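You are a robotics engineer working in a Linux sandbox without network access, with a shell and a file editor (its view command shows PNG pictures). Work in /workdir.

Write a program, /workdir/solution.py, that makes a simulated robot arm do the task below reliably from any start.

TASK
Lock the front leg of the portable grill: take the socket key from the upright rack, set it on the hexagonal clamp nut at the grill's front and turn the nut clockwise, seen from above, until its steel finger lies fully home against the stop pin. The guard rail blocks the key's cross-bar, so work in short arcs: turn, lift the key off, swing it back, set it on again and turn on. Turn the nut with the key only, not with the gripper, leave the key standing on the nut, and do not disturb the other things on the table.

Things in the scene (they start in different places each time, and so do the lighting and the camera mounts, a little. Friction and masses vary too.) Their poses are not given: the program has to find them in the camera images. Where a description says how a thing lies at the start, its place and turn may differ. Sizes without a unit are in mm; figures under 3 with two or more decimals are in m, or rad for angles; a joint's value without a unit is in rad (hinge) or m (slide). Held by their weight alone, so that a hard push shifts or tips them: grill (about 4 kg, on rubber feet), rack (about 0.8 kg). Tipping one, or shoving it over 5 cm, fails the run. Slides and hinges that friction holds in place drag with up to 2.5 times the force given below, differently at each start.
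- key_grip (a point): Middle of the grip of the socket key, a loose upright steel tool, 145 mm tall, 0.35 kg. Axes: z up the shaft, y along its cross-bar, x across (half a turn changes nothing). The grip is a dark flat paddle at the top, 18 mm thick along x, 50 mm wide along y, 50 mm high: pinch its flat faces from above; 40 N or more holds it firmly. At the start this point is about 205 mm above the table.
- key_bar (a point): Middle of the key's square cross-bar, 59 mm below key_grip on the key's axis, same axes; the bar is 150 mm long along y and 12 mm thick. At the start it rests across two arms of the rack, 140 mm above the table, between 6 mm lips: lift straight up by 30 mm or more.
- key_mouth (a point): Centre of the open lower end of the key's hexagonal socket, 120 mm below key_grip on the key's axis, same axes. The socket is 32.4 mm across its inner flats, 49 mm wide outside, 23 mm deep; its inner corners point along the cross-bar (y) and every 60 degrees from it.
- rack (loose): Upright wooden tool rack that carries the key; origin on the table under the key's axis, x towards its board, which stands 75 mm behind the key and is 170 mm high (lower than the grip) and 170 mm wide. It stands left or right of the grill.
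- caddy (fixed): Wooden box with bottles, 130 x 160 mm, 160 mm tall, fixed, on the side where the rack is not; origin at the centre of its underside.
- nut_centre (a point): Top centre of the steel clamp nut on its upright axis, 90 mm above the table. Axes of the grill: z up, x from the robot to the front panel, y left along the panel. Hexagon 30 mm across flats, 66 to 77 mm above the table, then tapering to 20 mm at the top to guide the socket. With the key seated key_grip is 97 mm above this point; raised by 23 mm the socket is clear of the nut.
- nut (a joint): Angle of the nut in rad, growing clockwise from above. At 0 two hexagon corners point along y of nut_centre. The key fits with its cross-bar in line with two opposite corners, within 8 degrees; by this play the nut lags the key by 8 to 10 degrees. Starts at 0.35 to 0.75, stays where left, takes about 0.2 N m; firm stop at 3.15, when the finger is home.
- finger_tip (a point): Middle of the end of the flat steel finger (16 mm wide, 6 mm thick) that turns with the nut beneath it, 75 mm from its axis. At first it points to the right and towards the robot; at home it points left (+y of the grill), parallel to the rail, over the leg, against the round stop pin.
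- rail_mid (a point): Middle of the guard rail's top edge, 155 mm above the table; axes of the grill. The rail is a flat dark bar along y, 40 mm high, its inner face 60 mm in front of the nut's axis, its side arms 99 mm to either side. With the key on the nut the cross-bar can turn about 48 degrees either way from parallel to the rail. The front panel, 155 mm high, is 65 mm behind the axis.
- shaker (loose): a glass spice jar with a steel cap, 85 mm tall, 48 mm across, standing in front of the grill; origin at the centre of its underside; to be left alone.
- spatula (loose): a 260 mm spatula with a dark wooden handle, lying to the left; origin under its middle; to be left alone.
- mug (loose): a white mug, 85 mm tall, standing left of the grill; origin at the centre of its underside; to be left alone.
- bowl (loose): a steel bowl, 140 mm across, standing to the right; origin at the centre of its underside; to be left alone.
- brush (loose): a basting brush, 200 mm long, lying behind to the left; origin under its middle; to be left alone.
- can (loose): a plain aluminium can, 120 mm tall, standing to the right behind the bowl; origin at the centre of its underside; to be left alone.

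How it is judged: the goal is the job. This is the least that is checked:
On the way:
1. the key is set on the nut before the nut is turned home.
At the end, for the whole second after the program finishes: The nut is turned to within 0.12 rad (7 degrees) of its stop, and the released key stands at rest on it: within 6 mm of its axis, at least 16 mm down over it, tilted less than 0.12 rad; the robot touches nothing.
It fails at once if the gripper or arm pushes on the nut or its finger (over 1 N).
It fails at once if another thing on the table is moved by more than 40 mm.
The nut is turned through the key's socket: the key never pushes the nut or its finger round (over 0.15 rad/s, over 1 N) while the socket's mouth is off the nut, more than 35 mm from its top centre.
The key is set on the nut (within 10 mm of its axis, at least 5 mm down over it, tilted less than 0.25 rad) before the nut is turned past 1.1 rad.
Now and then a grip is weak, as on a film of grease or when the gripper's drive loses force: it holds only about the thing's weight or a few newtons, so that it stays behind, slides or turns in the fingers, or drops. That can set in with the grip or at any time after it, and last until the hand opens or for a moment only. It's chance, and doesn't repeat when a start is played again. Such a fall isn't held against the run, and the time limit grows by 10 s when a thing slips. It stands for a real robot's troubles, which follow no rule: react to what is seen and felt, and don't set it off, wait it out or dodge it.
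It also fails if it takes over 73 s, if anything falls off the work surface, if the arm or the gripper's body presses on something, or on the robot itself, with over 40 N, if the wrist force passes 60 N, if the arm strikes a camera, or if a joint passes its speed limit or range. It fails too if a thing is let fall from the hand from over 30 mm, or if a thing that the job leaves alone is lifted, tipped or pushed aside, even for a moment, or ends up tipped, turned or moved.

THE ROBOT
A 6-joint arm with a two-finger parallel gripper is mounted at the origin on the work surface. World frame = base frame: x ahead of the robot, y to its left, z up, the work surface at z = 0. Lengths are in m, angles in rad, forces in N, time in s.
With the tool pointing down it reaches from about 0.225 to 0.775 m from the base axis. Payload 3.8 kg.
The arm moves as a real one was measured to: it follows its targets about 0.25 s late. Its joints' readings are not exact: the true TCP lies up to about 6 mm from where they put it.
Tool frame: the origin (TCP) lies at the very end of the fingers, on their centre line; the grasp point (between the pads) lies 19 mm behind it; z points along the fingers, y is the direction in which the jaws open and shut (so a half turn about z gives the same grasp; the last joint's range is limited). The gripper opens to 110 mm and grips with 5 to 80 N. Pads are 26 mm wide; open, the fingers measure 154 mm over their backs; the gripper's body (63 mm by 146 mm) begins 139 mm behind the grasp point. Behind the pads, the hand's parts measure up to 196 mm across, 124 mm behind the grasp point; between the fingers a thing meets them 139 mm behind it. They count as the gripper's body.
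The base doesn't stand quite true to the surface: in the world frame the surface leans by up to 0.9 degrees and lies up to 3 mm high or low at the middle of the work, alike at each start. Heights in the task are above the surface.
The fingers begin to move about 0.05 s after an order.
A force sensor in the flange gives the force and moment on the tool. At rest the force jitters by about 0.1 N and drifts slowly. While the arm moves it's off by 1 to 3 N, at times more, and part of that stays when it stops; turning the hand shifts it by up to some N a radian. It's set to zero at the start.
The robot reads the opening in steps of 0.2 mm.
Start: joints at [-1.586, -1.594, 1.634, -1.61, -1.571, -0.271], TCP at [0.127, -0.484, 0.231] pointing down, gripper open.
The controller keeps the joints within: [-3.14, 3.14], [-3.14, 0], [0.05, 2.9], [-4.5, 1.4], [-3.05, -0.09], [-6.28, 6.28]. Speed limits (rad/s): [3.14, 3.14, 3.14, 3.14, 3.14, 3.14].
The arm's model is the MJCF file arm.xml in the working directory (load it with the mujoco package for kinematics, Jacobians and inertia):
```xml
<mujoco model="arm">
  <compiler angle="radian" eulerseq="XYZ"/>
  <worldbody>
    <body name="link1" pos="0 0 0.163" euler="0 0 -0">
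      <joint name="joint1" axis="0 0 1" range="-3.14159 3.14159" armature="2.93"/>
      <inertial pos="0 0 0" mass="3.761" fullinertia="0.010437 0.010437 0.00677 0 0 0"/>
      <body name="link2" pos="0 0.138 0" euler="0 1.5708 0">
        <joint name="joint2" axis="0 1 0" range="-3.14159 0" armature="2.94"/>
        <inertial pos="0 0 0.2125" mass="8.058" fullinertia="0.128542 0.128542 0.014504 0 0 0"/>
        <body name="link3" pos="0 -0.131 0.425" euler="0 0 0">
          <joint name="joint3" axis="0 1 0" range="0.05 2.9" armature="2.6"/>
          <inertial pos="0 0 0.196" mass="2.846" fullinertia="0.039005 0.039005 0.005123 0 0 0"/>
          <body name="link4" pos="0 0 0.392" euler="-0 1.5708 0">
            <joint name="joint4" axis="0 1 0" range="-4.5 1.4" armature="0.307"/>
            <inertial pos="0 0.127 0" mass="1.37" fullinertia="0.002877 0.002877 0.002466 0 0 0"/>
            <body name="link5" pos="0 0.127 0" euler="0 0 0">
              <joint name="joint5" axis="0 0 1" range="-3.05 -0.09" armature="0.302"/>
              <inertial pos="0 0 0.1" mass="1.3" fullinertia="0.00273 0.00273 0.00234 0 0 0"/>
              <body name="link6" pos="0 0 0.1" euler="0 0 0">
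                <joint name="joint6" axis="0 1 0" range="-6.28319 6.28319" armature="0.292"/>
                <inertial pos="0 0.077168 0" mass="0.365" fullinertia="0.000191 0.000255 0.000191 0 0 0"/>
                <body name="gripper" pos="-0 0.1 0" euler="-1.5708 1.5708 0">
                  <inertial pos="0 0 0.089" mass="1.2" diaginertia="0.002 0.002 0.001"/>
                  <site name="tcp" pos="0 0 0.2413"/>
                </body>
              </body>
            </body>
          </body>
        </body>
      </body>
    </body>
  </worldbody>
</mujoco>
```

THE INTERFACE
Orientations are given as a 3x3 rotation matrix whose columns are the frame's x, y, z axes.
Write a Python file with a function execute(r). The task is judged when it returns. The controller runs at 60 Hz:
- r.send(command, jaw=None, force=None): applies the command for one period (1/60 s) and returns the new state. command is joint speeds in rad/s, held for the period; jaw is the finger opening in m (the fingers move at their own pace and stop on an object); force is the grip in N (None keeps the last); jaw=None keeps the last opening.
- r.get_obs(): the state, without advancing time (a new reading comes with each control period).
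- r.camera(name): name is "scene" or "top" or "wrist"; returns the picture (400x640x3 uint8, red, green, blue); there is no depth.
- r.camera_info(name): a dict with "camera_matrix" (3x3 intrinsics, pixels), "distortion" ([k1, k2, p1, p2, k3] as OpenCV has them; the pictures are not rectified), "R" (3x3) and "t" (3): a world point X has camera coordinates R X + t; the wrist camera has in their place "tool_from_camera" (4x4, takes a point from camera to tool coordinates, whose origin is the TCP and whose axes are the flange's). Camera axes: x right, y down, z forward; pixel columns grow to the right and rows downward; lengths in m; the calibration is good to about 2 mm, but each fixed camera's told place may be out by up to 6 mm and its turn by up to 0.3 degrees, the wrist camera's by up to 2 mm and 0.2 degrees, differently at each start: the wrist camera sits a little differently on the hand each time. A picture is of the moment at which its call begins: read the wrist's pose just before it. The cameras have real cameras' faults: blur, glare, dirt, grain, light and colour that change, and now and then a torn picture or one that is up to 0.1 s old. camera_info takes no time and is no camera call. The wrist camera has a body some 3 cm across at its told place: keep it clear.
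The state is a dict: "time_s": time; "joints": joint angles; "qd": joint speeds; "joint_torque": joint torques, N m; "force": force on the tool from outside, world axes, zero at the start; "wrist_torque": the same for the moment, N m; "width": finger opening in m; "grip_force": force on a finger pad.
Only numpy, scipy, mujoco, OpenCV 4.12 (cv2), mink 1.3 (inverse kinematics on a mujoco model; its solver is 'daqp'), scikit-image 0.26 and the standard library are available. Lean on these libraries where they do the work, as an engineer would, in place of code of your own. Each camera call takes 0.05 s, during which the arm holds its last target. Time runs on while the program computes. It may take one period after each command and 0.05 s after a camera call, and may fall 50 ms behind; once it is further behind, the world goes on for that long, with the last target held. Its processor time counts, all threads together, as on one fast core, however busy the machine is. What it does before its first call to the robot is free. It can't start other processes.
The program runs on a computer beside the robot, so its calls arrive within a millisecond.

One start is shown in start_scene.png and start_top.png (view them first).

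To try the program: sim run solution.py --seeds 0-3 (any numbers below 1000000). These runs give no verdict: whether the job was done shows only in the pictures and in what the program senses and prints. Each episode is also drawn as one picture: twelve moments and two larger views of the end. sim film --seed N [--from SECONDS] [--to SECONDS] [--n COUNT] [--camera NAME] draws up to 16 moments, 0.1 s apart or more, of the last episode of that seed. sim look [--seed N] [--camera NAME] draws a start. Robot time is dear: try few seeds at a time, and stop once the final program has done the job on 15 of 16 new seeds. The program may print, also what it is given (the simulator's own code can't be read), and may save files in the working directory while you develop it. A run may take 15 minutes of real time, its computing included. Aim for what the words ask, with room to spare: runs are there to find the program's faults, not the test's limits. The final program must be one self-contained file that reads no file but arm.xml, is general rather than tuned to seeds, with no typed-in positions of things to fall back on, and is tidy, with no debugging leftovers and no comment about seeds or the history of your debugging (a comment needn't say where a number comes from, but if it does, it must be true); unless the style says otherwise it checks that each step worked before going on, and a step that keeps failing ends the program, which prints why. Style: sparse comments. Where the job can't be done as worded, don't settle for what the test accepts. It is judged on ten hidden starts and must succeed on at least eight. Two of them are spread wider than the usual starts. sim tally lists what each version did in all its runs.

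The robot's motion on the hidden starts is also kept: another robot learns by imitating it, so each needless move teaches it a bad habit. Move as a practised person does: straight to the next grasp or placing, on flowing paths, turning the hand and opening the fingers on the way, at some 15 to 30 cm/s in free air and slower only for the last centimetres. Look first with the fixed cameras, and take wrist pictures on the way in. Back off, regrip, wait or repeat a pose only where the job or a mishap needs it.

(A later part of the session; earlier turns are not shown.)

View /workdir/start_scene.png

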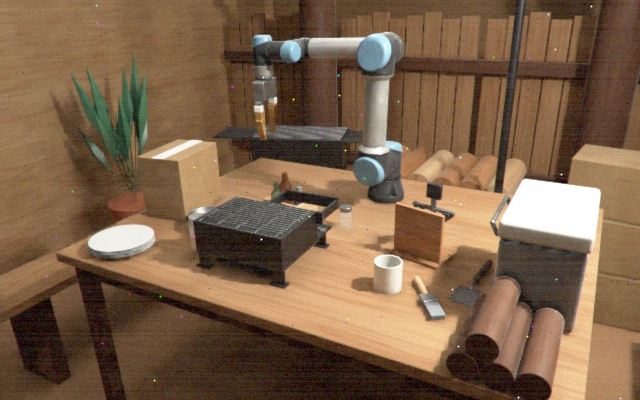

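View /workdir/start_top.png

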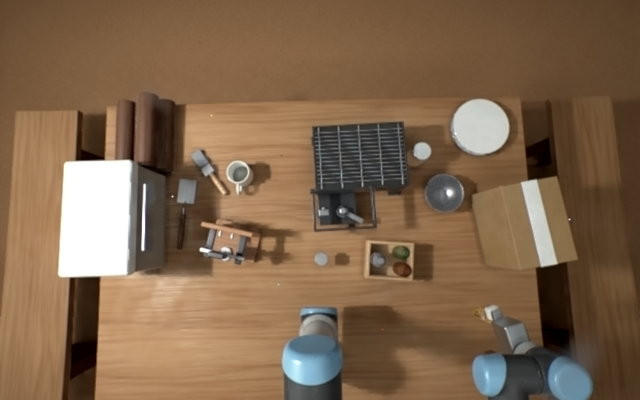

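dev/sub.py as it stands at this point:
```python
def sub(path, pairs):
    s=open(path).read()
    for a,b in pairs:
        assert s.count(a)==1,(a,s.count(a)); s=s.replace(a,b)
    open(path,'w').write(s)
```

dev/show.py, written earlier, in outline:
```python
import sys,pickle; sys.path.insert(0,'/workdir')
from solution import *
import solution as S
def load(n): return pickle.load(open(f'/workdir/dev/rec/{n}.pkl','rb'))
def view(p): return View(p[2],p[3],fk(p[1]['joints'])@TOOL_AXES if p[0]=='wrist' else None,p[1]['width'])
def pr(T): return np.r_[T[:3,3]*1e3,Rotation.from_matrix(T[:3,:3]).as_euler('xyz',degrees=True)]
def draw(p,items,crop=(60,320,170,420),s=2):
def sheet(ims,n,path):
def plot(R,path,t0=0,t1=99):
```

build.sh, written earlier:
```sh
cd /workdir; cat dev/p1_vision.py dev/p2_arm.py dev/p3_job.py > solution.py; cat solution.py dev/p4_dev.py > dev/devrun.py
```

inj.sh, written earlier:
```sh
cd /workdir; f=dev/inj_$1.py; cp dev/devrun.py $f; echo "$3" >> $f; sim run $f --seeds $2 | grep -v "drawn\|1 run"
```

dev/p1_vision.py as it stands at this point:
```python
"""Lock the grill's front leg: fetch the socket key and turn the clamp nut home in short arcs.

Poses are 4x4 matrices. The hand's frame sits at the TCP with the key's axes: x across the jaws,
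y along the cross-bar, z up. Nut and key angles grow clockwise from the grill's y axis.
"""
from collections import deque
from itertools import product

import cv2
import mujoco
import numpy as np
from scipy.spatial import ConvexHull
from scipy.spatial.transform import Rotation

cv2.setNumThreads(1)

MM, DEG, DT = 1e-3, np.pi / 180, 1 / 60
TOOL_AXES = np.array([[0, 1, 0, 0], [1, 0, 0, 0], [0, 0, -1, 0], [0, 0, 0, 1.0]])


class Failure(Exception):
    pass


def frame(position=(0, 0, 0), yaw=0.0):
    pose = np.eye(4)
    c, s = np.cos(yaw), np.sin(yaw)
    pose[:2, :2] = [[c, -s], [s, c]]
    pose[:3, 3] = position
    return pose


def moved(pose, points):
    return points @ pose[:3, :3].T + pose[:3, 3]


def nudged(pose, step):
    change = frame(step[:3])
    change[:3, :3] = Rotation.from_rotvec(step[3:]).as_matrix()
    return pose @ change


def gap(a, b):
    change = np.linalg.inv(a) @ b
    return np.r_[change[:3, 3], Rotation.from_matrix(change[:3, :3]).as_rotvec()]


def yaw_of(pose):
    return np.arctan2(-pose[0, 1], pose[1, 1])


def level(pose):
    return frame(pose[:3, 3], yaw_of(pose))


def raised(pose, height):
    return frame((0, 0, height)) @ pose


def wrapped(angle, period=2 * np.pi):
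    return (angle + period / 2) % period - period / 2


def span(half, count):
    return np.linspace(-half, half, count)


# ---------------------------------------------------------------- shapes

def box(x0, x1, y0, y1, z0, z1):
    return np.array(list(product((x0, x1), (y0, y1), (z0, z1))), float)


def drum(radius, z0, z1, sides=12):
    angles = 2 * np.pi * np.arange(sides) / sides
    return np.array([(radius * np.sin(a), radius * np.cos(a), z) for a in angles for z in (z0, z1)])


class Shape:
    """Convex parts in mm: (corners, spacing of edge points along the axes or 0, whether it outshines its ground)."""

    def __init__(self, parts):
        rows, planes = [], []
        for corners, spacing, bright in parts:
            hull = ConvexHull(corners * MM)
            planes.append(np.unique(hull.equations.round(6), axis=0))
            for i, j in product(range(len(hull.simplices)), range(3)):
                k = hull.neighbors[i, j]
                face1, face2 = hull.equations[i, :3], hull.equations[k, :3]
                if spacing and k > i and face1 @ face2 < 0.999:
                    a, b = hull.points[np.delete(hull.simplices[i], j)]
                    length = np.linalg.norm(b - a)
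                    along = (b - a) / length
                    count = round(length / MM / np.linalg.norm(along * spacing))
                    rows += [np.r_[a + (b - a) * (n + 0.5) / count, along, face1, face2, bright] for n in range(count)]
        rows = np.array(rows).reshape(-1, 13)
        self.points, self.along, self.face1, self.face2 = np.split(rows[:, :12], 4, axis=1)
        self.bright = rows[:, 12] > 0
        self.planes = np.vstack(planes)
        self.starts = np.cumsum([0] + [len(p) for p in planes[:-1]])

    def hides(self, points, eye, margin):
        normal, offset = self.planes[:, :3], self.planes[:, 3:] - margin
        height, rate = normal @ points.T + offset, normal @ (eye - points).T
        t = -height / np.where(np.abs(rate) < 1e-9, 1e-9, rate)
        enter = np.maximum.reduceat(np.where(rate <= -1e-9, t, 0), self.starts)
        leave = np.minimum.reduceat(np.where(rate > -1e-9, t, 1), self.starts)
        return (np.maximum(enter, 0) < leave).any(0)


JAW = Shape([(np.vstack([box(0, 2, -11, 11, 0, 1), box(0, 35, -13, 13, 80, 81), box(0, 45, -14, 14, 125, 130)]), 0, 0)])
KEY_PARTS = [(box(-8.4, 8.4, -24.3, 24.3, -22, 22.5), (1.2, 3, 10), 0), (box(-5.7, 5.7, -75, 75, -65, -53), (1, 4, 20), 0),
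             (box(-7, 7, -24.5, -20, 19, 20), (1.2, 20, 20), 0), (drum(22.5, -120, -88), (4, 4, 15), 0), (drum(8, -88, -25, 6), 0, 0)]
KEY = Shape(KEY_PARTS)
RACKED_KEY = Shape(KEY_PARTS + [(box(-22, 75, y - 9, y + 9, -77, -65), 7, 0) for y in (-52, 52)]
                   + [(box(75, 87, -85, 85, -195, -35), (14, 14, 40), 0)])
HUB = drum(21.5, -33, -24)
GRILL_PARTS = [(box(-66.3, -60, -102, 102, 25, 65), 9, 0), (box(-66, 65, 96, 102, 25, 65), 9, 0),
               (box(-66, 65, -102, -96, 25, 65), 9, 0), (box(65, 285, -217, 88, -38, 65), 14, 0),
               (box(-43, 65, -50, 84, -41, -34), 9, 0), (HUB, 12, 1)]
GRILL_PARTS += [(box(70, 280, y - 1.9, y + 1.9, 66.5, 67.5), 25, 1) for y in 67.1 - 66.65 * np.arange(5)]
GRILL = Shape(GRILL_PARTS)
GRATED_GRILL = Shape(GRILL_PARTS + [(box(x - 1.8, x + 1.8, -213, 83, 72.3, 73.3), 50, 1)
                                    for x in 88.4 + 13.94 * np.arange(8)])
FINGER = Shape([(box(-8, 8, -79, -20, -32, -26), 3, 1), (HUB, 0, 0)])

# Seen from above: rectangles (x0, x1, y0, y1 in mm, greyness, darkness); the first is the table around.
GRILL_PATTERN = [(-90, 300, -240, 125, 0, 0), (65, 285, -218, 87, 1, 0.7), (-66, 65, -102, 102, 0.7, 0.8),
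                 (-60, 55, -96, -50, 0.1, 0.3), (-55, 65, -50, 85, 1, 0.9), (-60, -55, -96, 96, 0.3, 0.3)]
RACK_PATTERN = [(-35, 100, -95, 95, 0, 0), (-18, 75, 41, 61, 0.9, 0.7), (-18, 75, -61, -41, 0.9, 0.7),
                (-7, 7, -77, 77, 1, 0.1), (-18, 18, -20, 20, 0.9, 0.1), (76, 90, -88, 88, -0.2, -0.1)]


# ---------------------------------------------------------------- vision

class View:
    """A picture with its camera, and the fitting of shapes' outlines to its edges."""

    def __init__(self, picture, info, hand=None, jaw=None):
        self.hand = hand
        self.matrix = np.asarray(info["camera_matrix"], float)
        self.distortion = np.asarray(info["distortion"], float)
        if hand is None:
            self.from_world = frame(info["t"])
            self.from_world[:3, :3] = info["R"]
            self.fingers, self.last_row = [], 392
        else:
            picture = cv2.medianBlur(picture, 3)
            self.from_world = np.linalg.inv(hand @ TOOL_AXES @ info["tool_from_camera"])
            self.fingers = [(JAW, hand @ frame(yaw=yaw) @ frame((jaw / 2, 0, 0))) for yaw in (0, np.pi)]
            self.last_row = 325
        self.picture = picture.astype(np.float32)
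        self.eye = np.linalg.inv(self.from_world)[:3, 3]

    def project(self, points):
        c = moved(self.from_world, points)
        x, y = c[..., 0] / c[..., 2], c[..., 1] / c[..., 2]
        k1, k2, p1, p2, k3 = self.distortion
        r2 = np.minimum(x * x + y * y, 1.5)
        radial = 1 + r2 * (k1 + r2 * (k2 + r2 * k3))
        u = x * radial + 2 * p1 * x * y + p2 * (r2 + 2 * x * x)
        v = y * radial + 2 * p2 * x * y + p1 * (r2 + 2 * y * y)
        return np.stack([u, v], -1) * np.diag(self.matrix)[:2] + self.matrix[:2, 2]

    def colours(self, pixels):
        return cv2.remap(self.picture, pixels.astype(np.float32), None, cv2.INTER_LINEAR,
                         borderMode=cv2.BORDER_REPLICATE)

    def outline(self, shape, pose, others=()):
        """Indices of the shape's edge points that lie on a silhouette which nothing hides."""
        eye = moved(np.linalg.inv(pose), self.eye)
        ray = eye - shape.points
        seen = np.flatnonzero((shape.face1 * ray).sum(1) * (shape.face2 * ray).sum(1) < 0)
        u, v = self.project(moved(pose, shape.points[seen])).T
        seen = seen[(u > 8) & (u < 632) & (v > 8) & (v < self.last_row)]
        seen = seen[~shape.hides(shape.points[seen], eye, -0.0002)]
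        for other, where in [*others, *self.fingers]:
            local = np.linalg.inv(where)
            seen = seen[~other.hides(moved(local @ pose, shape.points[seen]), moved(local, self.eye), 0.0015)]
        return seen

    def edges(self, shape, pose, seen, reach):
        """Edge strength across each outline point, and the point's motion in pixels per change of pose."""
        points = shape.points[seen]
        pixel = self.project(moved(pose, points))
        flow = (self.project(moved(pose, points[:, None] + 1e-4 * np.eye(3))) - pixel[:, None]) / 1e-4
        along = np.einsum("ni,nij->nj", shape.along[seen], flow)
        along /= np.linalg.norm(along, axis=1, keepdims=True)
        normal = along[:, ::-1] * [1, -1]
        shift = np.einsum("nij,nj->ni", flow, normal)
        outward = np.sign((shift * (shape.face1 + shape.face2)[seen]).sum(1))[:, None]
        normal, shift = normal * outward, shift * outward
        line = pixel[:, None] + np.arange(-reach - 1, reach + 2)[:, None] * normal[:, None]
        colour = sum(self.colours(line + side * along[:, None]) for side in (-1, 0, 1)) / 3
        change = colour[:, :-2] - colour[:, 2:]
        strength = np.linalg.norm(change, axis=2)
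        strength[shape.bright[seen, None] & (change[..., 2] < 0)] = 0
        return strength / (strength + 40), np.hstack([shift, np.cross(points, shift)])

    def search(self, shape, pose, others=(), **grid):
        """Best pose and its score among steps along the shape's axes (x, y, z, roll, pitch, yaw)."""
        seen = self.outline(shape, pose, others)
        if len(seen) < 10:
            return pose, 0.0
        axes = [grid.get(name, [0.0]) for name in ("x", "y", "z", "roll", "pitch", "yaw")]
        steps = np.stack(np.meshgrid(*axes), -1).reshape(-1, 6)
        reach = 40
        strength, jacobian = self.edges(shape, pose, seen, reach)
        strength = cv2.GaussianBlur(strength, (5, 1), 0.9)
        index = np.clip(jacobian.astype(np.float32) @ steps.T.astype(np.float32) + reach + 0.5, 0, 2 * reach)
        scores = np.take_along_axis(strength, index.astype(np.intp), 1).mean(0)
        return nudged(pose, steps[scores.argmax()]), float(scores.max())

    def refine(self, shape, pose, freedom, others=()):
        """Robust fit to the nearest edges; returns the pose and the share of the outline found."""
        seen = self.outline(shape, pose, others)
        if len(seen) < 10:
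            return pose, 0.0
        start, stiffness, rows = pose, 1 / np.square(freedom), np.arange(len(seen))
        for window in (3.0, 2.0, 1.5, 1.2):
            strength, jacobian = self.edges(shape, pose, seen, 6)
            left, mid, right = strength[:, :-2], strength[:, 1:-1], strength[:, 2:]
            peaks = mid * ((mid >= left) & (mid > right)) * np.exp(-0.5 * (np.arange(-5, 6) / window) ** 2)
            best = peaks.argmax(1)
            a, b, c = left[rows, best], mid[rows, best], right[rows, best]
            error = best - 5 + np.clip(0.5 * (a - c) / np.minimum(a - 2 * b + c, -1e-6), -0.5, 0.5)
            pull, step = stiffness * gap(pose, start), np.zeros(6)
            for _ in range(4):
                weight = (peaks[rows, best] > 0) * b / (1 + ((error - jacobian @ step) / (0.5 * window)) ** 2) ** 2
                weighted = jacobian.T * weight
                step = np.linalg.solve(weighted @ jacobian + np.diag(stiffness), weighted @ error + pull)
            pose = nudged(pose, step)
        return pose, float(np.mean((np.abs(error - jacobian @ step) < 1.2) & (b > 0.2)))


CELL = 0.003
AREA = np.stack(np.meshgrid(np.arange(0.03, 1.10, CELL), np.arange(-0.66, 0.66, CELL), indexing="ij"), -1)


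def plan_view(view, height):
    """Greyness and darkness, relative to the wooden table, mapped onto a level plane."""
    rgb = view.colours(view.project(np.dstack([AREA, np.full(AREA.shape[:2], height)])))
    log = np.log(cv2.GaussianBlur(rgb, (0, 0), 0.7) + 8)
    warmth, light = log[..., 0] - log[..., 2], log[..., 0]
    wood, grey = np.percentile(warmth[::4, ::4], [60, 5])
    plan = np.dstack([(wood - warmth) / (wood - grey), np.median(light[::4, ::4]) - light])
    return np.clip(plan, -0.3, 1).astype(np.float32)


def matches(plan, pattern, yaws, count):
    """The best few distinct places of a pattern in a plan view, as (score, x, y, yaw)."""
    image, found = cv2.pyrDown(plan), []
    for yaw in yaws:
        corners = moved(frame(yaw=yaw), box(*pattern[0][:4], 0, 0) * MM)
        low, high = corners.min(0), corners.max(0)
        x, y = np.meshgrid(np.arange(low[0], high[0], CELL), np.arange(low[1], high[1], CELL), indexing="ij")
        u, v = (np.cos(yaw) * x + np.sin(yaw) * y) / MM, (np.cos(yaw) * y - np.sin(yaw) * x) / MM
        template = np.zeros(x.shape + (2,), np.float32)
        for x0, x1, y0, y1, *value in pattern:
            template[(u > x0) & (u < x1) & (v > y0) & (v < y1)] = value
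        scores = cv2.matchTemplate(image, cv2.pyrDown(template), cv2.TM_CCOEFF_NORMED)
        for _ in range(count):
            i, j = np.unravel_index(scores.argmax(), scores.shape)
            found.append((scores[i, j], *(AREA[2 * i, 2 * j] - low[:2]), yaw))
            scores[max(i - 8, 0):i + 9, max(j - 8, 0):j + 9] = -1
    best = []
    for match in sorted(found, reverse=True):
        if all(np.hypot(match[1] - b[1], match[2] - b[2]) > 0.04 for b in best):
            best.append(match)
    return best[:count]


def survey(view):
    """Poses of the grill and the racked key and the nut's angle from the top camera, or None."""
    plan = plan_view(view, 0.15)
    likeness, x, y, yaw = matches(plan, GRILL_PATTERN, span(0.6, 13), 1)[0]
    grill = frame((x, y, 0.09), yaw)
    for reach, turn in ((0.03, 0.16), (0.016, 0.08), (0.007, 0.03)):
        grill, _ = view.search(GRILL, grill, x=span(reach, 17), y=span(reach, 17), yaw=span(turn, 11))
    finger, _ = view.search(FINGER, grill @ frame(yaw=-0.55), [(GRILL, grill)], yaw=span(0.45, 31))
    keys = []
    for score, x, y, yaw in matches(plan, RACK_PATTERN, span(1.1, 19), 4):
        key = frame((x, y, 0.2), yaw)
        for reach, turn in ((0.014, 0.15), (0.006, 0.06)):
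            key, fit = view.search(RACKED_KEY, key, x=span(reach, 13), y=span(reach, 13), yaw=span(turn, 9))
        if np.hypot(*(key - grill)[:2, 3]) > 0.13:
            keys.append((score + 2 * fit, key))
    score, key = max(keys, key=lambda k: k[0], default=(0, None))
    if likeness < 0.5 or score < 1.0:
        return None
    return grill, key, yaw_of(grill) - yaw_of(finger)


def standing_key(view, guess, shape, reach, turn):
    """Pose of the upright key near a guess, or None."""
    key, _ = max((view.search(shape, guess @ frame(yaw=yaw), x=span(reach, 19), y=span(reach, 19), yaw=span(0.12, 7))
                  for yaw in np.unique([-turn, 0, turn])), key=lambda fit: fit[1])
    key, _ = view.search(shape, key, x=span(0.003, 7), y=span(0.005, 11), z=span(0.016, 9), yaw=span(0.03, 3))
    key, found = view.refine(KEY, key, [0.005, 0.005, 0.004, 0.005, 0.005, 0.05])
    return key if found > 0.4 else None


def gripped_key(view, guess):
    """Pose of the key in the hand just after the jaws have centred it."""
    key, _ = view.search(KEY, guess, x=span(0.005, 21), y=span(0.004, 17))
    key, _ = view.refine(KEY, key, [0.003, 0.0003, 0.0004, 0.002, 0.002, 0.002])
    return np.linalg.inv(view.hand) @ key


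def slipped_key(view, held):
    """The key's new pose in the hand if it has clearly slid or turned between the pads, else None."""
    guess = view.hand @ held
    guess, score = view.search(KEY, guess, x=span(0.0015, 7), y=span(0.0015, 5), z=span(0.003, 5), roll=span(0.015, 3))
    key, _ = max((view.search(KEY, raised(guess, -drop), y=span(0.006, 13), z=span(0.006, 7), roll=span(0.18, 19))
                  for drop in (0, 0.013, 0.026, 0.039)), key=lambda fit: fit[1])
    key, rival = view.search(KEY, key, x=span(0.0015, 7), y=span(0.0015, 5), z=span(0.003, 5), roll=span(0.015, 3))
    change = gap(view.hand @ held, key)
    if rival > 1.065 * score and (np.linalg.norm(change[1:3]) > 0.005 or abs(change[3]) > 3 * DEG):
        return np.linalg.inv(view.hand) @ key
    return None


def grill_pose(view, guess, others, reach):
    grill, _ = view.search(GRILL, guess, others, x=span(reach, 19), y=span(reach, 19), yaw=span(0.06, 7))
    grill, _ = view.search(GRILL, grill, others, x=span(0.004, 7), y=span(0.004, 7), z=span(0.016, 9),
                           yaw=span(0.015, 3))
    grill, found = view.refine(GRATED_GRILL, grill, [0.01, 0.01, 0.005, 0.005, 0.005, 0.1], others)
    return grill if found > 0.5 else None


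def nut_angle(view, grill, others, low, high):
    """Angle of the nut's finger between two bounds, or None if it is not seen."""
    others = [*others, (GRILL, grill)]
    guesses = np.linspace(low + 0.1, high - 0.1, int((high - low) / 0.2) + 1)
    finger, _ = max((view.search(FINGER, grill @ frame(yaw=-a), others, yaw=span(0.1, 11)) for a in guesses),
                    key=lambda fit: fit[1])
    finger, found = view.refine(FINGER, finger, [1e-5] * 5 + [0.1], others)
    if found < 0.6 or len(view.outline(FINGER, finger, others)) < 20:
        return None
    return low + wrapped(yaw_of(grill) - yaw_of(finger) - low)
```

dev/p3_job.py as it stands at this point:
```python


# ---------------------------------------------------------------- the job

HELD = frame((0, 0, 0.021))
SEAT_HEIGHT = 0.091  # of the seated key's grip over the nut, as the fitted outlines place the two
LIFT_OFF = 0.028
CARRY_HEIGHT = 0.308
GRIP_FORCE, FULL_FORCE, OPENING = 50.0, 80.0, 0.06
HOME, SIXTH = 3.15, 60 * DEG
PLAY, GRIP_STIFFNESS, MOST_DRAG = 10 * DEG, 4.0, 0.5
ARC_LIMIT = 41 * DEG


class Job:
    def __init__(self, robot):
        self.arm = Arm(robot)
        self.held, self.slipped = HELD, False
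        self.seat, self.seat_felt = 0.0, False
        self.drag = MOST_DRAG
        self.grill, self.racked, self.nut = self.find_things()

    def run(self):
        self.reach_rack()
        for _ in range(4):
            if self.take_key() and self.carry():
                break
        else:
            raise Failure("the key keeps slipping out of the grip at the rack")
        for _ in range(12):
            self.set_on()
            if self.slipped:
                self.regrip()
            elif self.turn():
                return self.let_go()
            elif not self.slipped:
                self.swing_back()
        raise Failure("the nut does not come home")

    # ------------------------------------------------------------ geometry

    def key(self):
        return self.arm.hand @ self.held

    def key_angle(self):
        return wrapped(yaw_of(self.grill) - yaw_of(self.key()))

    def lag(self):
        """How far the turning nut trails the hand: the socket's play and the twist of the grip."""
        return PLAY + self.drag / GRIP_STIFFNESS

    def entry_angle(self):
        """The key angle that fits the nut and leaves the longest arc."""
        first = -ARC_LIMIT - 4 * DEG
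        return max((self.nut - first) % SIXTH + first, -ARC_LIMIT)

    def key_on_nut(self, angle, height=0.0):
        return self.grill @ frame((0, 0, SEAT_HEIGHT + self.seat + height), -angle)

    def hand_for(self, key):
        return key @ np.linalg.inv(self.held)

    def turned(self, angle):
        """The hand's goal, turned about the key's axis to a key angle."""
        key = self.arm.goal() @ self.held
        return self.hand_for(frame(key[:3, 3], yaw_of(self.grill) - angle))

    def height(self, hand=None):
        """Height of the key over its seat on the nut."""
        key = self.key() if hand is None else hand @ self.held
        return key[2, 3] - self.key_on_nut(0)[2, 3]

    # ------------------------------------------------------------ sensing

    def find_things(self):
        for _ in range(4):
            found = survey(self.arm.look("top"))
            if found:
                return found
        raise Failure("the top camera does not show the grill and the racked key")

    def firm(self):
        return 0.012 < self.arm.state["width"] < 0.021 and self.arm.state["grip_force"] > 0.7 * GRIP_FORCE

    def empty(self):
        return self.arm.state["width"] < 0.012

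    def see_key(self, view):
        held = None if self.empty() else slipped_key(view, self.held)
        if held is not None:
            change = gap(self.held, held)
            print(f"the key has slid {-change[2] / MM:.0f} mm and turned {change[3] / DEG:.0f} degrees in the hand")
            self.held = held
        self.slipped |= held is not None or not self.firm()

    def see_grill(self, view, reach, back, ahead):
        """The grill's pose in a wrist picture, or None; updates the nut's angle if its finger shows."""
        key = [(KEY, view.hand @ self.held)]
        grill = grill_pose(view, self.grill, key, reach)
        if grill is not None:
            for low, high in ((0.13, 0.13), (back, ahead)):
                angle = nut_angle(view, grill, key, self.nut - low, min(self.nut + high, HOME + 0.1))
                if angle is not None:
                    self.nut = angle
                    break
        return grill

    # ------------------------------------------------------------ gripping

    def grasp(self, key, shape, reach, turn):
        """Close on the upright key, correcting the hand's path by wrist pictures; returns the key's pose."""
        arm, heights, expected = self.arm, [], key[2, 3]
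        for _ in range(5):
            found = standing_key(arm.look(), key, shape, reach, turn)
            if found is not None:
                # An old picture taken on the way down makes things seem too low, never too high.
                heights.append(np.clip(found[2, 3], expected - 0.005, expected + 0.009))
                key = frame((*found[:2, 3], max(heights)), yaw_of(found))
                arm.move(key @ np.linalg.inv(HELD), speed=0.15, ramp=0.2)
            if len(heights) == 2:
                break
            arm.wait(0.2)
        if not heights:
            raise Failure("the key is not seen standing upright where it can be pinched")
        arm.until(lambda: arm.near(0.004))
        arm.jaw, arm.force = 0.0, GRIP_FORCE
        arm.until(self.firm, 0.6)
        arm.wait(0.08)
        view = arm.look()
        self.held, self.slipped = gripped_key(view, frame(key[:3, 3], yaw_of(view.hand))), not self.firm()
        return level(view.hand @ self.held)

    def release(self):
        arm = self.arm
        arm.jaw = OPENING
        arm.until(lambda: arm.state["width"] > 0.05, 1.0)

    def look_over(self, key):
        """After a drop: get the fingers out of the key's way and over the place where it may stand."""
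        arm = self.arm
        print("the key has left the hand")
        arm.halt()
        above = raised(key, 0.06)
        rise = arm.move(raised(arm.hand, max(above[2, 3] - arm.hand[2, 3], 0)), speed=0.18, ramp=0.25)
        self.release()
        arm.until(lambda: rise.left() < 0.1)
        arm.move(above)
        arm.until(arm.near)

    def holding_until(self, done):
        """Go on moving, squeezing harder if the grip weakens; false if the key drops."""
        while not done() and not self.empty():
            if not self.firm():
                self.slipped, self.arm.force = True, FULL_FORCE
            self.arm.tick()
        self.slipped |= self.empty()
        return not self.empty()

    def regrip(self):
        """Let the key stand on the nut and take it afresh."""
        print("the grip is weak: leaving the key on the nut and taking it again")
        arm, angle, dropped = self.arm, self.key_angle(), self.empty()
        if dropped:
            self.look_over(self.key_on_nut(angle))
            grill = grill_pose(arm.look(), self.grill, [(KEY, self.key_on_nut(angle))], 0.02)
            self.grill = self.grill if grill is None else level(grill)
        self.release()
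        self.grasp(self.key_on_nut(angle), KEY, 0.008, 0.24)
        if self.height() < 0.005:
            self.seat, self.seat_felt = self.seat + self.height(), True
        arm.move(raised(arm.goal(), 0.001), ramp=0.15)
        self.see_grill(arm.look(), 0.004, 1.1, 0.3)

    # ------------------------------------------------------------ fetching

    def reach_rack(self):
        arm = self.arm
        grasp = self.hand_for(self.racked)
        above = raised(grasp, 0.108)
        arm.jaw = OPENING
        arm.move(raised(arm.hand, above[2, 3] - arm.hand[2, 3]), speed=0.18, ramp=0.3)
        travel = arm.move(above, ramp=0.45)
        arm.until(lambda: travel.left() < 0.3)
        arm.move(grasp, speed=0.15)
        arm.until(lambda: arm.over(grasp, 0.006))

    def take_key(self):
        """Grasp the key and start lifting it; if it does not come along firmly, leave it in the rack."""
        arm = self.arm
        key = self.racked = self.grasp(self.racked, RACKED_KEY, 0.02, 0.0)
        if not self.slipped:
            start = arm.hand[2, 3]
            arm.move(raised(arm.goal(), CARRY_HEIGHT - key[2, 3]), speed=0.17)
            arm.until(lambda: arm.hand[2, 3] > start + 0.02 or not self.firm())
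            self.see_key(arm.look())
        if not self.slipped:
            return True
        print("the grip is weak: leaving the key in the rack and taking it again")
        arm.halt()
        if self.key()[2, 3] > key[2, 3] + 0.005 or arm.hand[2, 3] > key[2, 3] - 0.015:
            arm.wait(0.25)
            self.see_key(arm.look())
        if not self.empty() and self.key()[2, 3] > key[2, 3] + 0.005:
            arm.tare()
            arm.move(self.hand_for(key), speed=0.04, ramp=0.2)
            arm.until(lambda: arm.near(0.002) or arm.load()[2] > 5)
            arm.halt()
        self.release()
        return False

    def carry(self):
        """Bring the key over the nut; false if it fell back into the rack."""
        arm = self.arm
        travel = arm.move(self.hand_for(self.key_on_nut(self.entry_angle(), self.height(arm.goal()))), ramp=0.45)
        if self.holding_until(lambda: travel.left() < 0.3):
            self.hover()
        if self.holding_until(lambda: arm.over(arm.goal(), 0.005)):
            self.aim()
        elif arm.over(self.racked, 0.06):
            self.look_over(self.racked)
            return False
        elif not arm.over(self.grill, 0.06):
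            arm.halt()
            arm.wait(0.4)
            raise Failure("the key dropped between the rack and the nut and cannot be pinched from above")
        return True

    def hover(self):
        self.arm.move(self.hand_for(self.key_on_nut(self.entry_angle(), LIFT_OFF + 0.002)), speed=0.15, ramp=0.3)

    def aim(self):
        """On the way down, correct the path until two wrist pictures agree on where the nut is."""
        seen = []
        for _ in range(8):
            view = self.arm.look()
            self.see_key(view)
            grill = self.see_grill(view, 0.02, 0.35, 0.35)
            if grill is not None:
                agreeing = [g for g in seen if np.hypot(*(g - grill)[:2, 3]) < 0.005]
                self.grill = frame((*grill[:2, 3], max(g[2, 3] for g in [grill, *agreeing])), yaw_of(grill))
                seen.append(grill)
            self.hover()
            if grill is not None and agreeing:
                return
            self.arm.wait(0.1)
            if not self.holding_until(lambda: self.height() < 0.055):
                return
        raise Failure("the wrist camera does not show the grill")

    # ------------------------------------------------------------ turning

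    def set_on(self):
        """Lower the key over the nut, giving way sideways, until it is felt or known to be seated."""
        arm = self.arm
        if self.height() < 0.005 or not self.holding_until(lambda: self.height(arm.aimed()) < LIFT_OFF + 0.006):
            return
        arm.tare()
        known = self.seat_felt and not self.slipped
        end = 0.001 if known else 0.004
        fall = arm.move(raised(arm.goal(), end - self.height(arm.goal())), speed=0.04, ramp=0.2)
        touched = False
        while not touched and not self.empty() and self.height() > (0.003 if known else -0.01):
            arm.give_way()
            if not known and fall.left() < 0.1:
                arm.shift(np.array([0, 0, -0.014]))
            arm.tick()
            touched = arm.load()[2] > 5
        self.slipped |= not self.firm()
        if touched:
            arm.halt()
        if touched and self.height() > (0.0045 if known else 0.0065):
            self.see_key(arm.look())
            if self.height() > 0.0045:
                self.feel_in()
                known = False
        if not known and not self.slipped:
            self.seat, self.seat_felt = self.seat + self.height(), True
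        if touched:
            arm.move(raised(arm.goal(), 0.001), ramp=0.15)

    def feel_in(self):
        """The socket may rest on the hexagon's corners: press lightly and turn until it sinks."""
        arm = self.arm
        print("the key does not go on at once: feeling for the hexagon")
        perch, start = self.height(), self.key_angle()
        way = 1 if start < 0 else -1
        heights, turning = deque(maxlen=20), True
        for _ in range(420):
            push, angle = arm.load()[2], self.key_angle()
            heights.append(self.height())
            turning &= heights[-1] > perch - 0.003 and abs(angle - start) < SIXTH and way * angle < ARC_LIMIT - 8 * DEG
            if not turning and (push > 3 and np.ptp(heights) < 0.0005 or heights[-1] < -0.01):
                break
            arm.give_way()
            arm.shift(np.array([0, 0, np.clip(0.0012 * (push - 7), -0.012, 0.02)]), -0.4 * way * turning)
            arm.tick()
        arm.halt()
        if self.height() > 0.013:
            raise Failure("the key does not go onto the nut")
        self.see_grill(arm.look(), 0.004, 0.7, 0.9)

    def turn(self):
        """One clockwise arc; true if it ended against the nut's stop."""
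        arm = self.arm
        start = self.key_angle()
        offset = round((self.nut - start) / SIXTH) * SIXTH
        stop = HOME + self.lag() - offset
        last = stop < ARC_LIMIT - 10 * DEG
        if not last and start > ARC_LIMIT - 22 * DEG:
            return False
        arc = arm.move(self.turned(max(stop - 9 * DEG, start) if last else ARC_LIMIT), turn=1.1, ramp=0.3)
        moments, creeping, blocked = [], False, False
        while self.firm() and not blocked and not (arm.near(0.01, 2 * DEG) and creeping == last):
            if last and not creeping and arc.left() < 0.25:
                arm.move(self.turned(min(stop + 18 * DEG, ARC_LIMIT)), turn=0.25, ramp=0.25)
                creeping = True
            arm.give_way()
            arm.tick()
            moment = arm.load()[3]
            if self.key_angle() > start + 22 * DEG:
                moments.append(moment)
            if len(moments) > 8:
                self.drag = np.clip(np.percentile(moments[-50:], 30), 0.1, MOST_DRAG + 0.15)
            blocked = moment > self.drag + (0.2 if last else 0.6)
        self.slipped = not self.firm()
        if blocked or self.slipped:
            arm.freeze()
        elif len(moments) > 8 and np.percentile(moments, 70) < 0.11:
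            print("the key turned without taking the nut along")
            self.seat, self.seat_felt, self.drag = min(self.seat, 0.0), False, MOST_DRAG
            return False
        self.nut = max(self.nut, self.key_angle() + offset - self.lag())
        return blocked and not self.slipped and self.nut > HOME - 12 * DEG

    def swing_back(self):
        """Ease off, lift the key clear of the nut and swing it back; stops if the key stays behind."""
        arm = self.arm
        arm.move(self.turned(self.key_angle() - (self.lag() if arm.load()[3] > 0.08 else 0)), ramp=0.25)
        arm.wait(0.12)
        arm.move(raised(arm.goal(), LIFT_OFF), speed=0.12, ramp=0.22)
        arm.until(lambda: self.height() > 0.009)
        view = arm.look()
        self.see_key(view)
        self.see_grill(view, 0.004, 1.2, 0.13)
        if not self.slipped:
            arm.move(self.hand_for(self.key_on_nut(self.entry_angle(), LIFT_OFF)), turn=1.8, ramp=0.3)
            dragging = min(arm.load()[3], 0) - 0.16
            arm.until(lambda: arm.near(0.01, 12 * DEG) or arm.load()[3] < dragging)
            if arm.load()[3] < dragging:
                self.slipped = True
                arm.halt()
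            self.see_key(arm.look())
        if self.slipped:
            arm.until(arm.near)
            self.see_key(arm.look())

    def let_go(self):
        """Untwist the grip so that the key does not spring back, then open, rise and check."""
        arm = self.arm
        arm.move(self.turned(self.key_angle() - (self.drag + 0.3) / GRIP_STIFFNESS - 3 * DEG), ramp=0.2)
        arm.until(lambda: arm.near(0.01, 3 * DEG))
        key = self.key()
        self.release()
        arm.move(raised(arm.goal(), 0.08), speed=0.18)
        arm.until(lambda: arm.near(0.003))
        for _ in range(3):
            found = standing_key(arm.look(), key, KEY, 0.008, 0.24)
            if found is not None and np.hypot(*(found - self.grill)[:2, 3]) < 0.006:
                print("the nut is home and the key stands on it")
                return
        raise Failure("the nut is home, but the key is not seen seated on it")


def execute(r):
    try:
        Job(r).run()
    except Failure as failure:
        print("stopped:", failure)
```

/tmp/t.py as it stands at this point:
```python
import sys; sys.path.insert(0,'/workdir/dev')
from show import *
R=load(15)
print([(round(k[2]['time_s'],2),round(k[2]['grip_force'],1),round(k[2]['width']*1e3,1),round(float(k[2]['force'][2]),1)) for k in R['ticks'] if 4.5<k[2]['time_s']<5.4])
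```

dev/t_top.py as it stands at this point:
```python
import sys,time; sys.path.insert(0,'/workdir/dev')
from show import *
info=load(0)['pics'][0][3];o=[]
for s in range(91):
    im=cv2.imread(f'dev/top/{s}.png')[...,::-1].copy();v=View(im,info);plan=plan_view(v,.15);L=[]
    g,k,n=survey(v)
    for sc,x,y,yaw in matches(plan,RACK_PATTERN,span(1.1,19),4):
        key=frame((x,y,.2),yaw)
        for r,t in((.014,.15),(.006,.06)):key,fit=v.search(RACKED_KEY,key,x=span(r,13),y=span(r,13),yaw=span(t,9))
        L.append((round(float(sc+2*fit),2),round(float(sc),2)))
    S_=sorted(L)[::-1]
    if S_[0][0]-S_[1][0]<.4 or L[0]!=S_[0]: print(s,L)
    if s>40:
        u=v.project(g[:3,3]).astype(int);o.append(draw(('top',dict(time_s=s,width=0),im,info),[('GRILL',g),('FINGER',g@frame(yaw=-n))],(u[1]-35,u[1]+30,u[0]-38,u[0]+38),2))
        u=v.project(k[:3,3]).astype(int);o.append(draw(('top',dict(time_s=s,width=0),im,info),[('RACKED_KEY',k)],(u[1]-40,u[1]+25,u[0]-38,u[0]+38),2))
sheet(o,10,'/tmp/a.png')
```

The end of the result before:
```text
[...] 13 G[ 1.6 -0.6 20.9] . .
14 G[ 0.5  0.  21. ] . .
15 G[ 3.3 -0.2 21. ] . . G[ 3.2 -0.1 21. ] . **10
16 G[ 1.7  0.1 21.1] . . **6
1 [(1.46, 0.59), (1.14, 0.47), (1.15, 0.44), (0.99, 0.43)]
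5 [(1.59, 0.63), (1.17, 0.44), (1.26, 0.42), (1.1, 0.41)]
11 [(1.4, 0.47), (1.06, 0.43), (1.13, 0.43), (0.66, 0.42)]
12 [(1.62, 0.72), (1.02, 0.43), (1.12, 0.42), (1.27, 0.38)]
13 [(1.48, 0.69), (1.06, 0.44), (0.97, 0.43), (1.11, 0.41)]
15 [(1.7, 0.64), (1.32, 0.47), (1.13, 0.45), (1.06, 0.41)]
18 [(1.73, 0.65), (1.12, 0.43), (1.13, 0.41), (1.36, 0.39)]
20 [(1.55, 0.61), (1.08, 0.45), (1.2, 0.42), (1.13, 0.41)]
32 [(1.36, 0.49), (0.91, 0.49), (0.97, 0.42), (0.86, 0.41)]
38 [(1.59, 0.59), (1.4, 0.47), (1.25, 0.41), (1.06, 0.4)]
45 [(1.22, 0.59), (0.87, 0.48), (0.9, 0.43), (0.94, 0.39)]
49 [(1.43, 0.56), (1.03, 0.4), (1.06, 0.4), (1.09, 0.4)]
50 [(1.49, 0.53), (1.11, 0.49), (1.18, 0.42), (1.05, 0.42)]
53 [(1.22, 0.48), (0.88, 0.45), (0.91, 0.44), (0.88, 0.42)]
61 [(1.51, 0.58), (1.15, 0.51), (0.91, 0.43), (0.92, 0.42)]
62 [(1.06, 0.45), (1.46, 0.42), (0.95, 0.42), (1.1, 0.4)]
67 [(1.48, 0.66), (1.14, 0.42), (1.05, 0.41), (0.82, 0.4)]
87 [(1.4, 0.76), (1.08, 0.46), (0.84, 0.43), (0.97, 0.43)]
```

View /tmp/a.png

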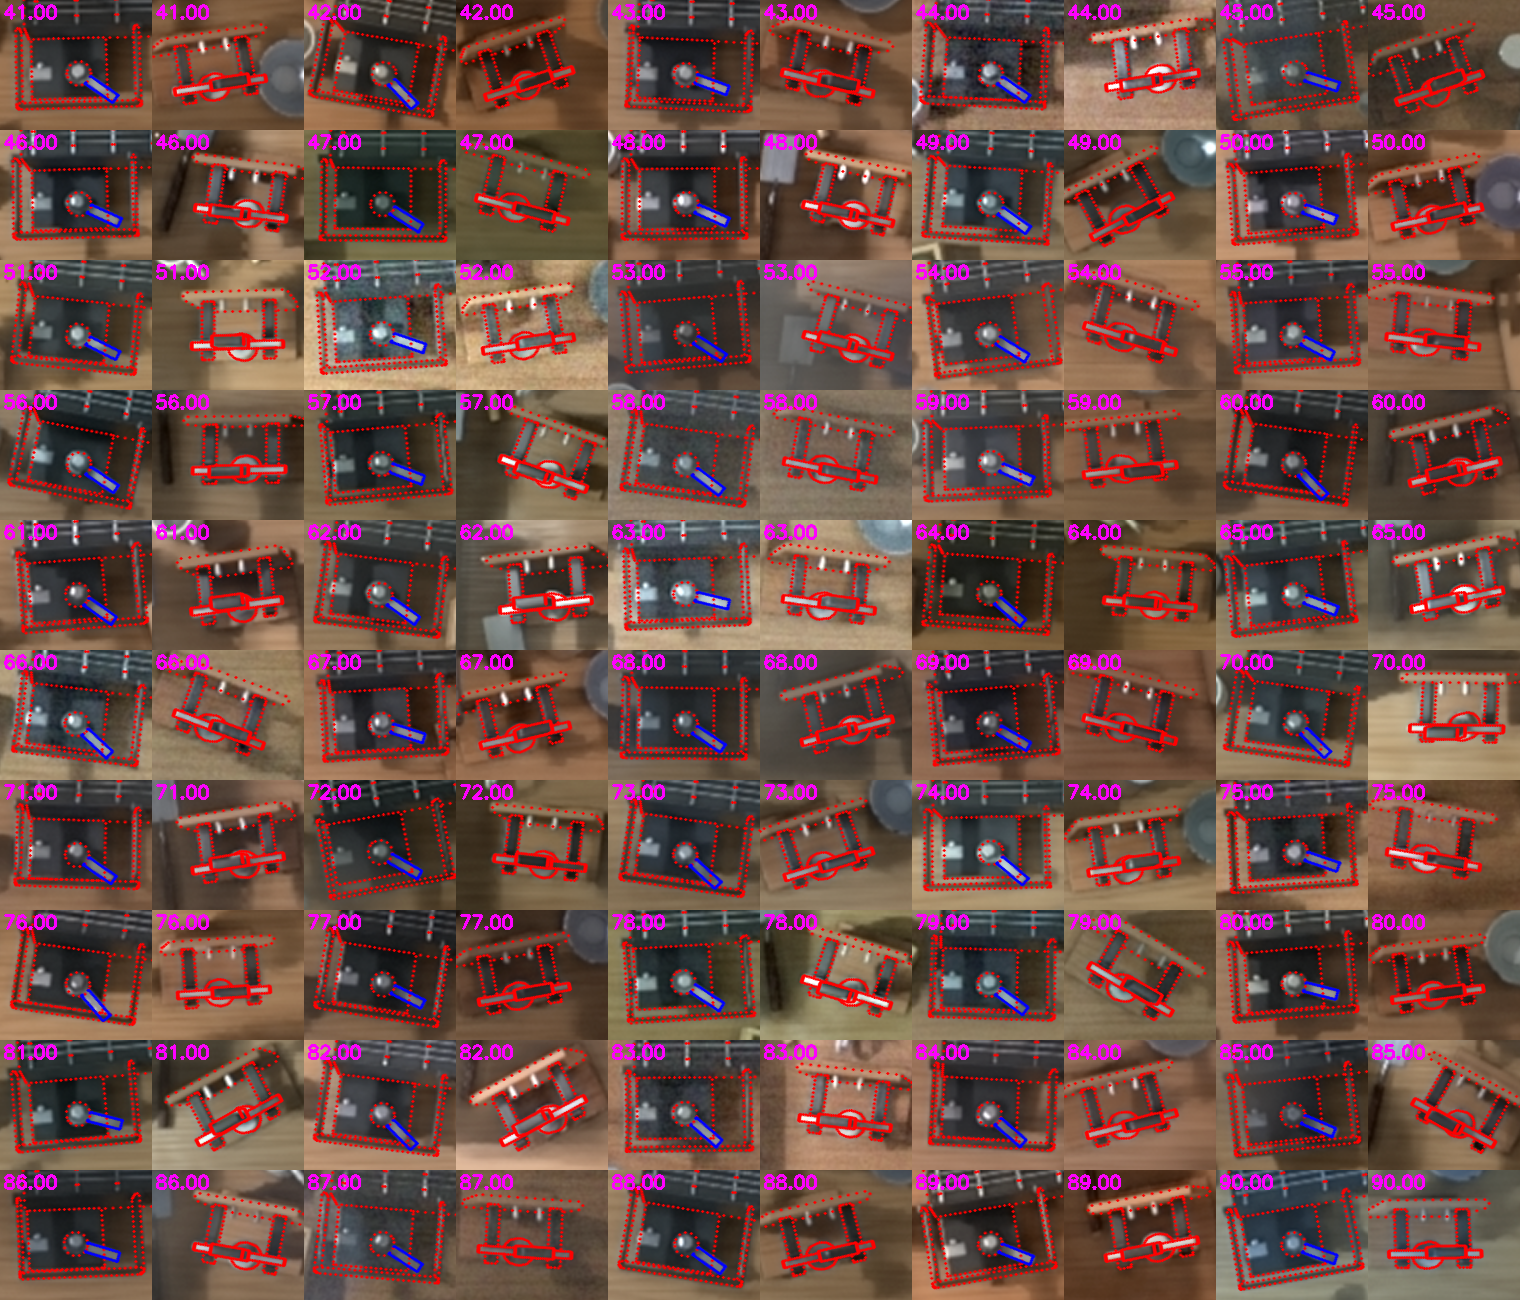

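```bash
cd /workdir; python - <<'E'
import sys; sys.path.insert(0,'dev')
from sub import sub
sub('dev/p1_vision.py',[
("""    keys = []
    for score, x, y, yaw in matches(plan, RACK_PATTERN, span(1.1, 19), 4):
""","""    body = moved(grill, np.array([0.11, -0.04, 0]))
    places = [(score, x, y, yaw) for score, x, y, yaw in matches(plan, RACK_PATTERN, span(1.1, 19), 16)
              if 0.22 < np.hypot(x, y) < 0.8 and np.hypot(x - body[0], y - body[1]) > 0.18]
    keys = []
    for score, x, y, yaw in places[:7]:
"""),
("""        if np.hypot(*(key - grill)[:2, 3]) > 0.13:
            keys.append""","""        keys.append"""),
("for _ in range(count):","for _ in range(min(count, 5)):"),
])
sub('dev/p3_job.py',[
("""        while not done() and not self.empty():
            if not self.firm():
                self.slipped, self.arm.force = True, FULL_FORCE
            self.arm.tick()
        self.slipped |= self.empty()
        return not self.empty()
""","""        def finished():
            if not self.firm():
                self.slipped, self.arm.force = True, FULL_FORCE
            return done() or self.empty()

        if not self.arm.until(finished):
            raise Failure("the arm does not reach its goal")
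        return not self.empty()
"""),
("""        arm.jaw, arm.force = 0.0, GRIP_FORCE
""","""        arm.tare()
        arm.jaw, arm.force = 0.0, GRIP_FORCE
"""),
("""        if self.key()[2, 3] > key[2, 3] + 0.005 or arm.hand[2, 3] > key[2, 3] - 0.015:
""","""        if arm.hand[2, 3] > start + 0.005:
"""),
("""        if not self.slipped:
            start = arm.hand[2, 3]
""","""        start = arm.hand[2, 3]
        if not self.slipped:
"""),
("""            arm.tare()
            arm.move(self.hand_for(key)""","""            arm.move(self.hand_for(key)"""),
])
E
sh dev/build.sh
cat > /tmp/t.py <<'E'
import sys,time; sys.path.insert(0,'/workdir/dev')
from show import *
info=load(0)['pics'][0][3];o=[];T=[]
for s in range(91):
    im=cv2.imread(f'dev/top/{s}.png')[...,::-1].copy();v=View(im,info);t=time.process_time();g,k,n=survey(v);T.append(time.process_time()-t)
    u=v.project(k[:3,3]).astype(int);o.append(im[u[1]-38:u[1]+22,u[0]-35:u[0]+35,::-1])
print(np.mean(T));sheet(o,13,'/tmp/a.png')
E
OMP_NUM_THREADS=1 python /tmp/t.py
sh dev/inj.sh f 16 "FAULTS=[dict(ev='carry',dt=1.9,kind='grease',ticks=14,spoof=0)]; BADNUT=0.45" &
sleep 2;sh dev/inj.sh g 18 "FAULTS=[dict(ev='carry',dt=0.03,kind='grease',ticks=22,spoof=0),dict(ev='turn',n=2,dt=1.1,kind='drive')]"; wait
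```

View /tmp/a.png

```text
0.29909834821978
seed 16: ran (10.77 s, 0.2 s of it while the program computed)
  peaks (forces smoothed over 0.04 s; joint_speed as a share of its limit): {'wrist_N': 54.6, 'joint_speed': 0.2}
  printed:
    the key has slid 28 mm and turned 6 degrees in the hand
    the key does not go on at once: feeling for the hexagon
    stopped: the key does not go onto the nut
    rec 17 end 8.1 reach_rack@0.0 grasp@2.4 carry@4.2 set_on@6.3 feel_in@6.3
seed 18: ran (30.51 s, 0.23 s of it while the program computed)
  peaks (forces smoothed over 0.04 s; joint_speed as a share of its limit): {'wrist_N': 12.0, 'joint_speed': 0.54}
  printed:
    the key has left the hand
    the grip is weak: leaving the key on the nut and taking it again
    the nut is home and the key stands on it
    rec 18 end 27.3 reach_rack@0.0 grasp@3.9 carry@5.7 look_over@6.2 grasp@7.5 carry@9.4 set_on@11.6 turn@13.0 swing_back@14.5 set_on@16.0 turn@17.0 swing_back@18.7 set_on@20.1 turn@21.2 set_on@22.3 regrip@22.3 grasp@22.5 set_on@23.8 turn@23.8 let_go@25.5
```

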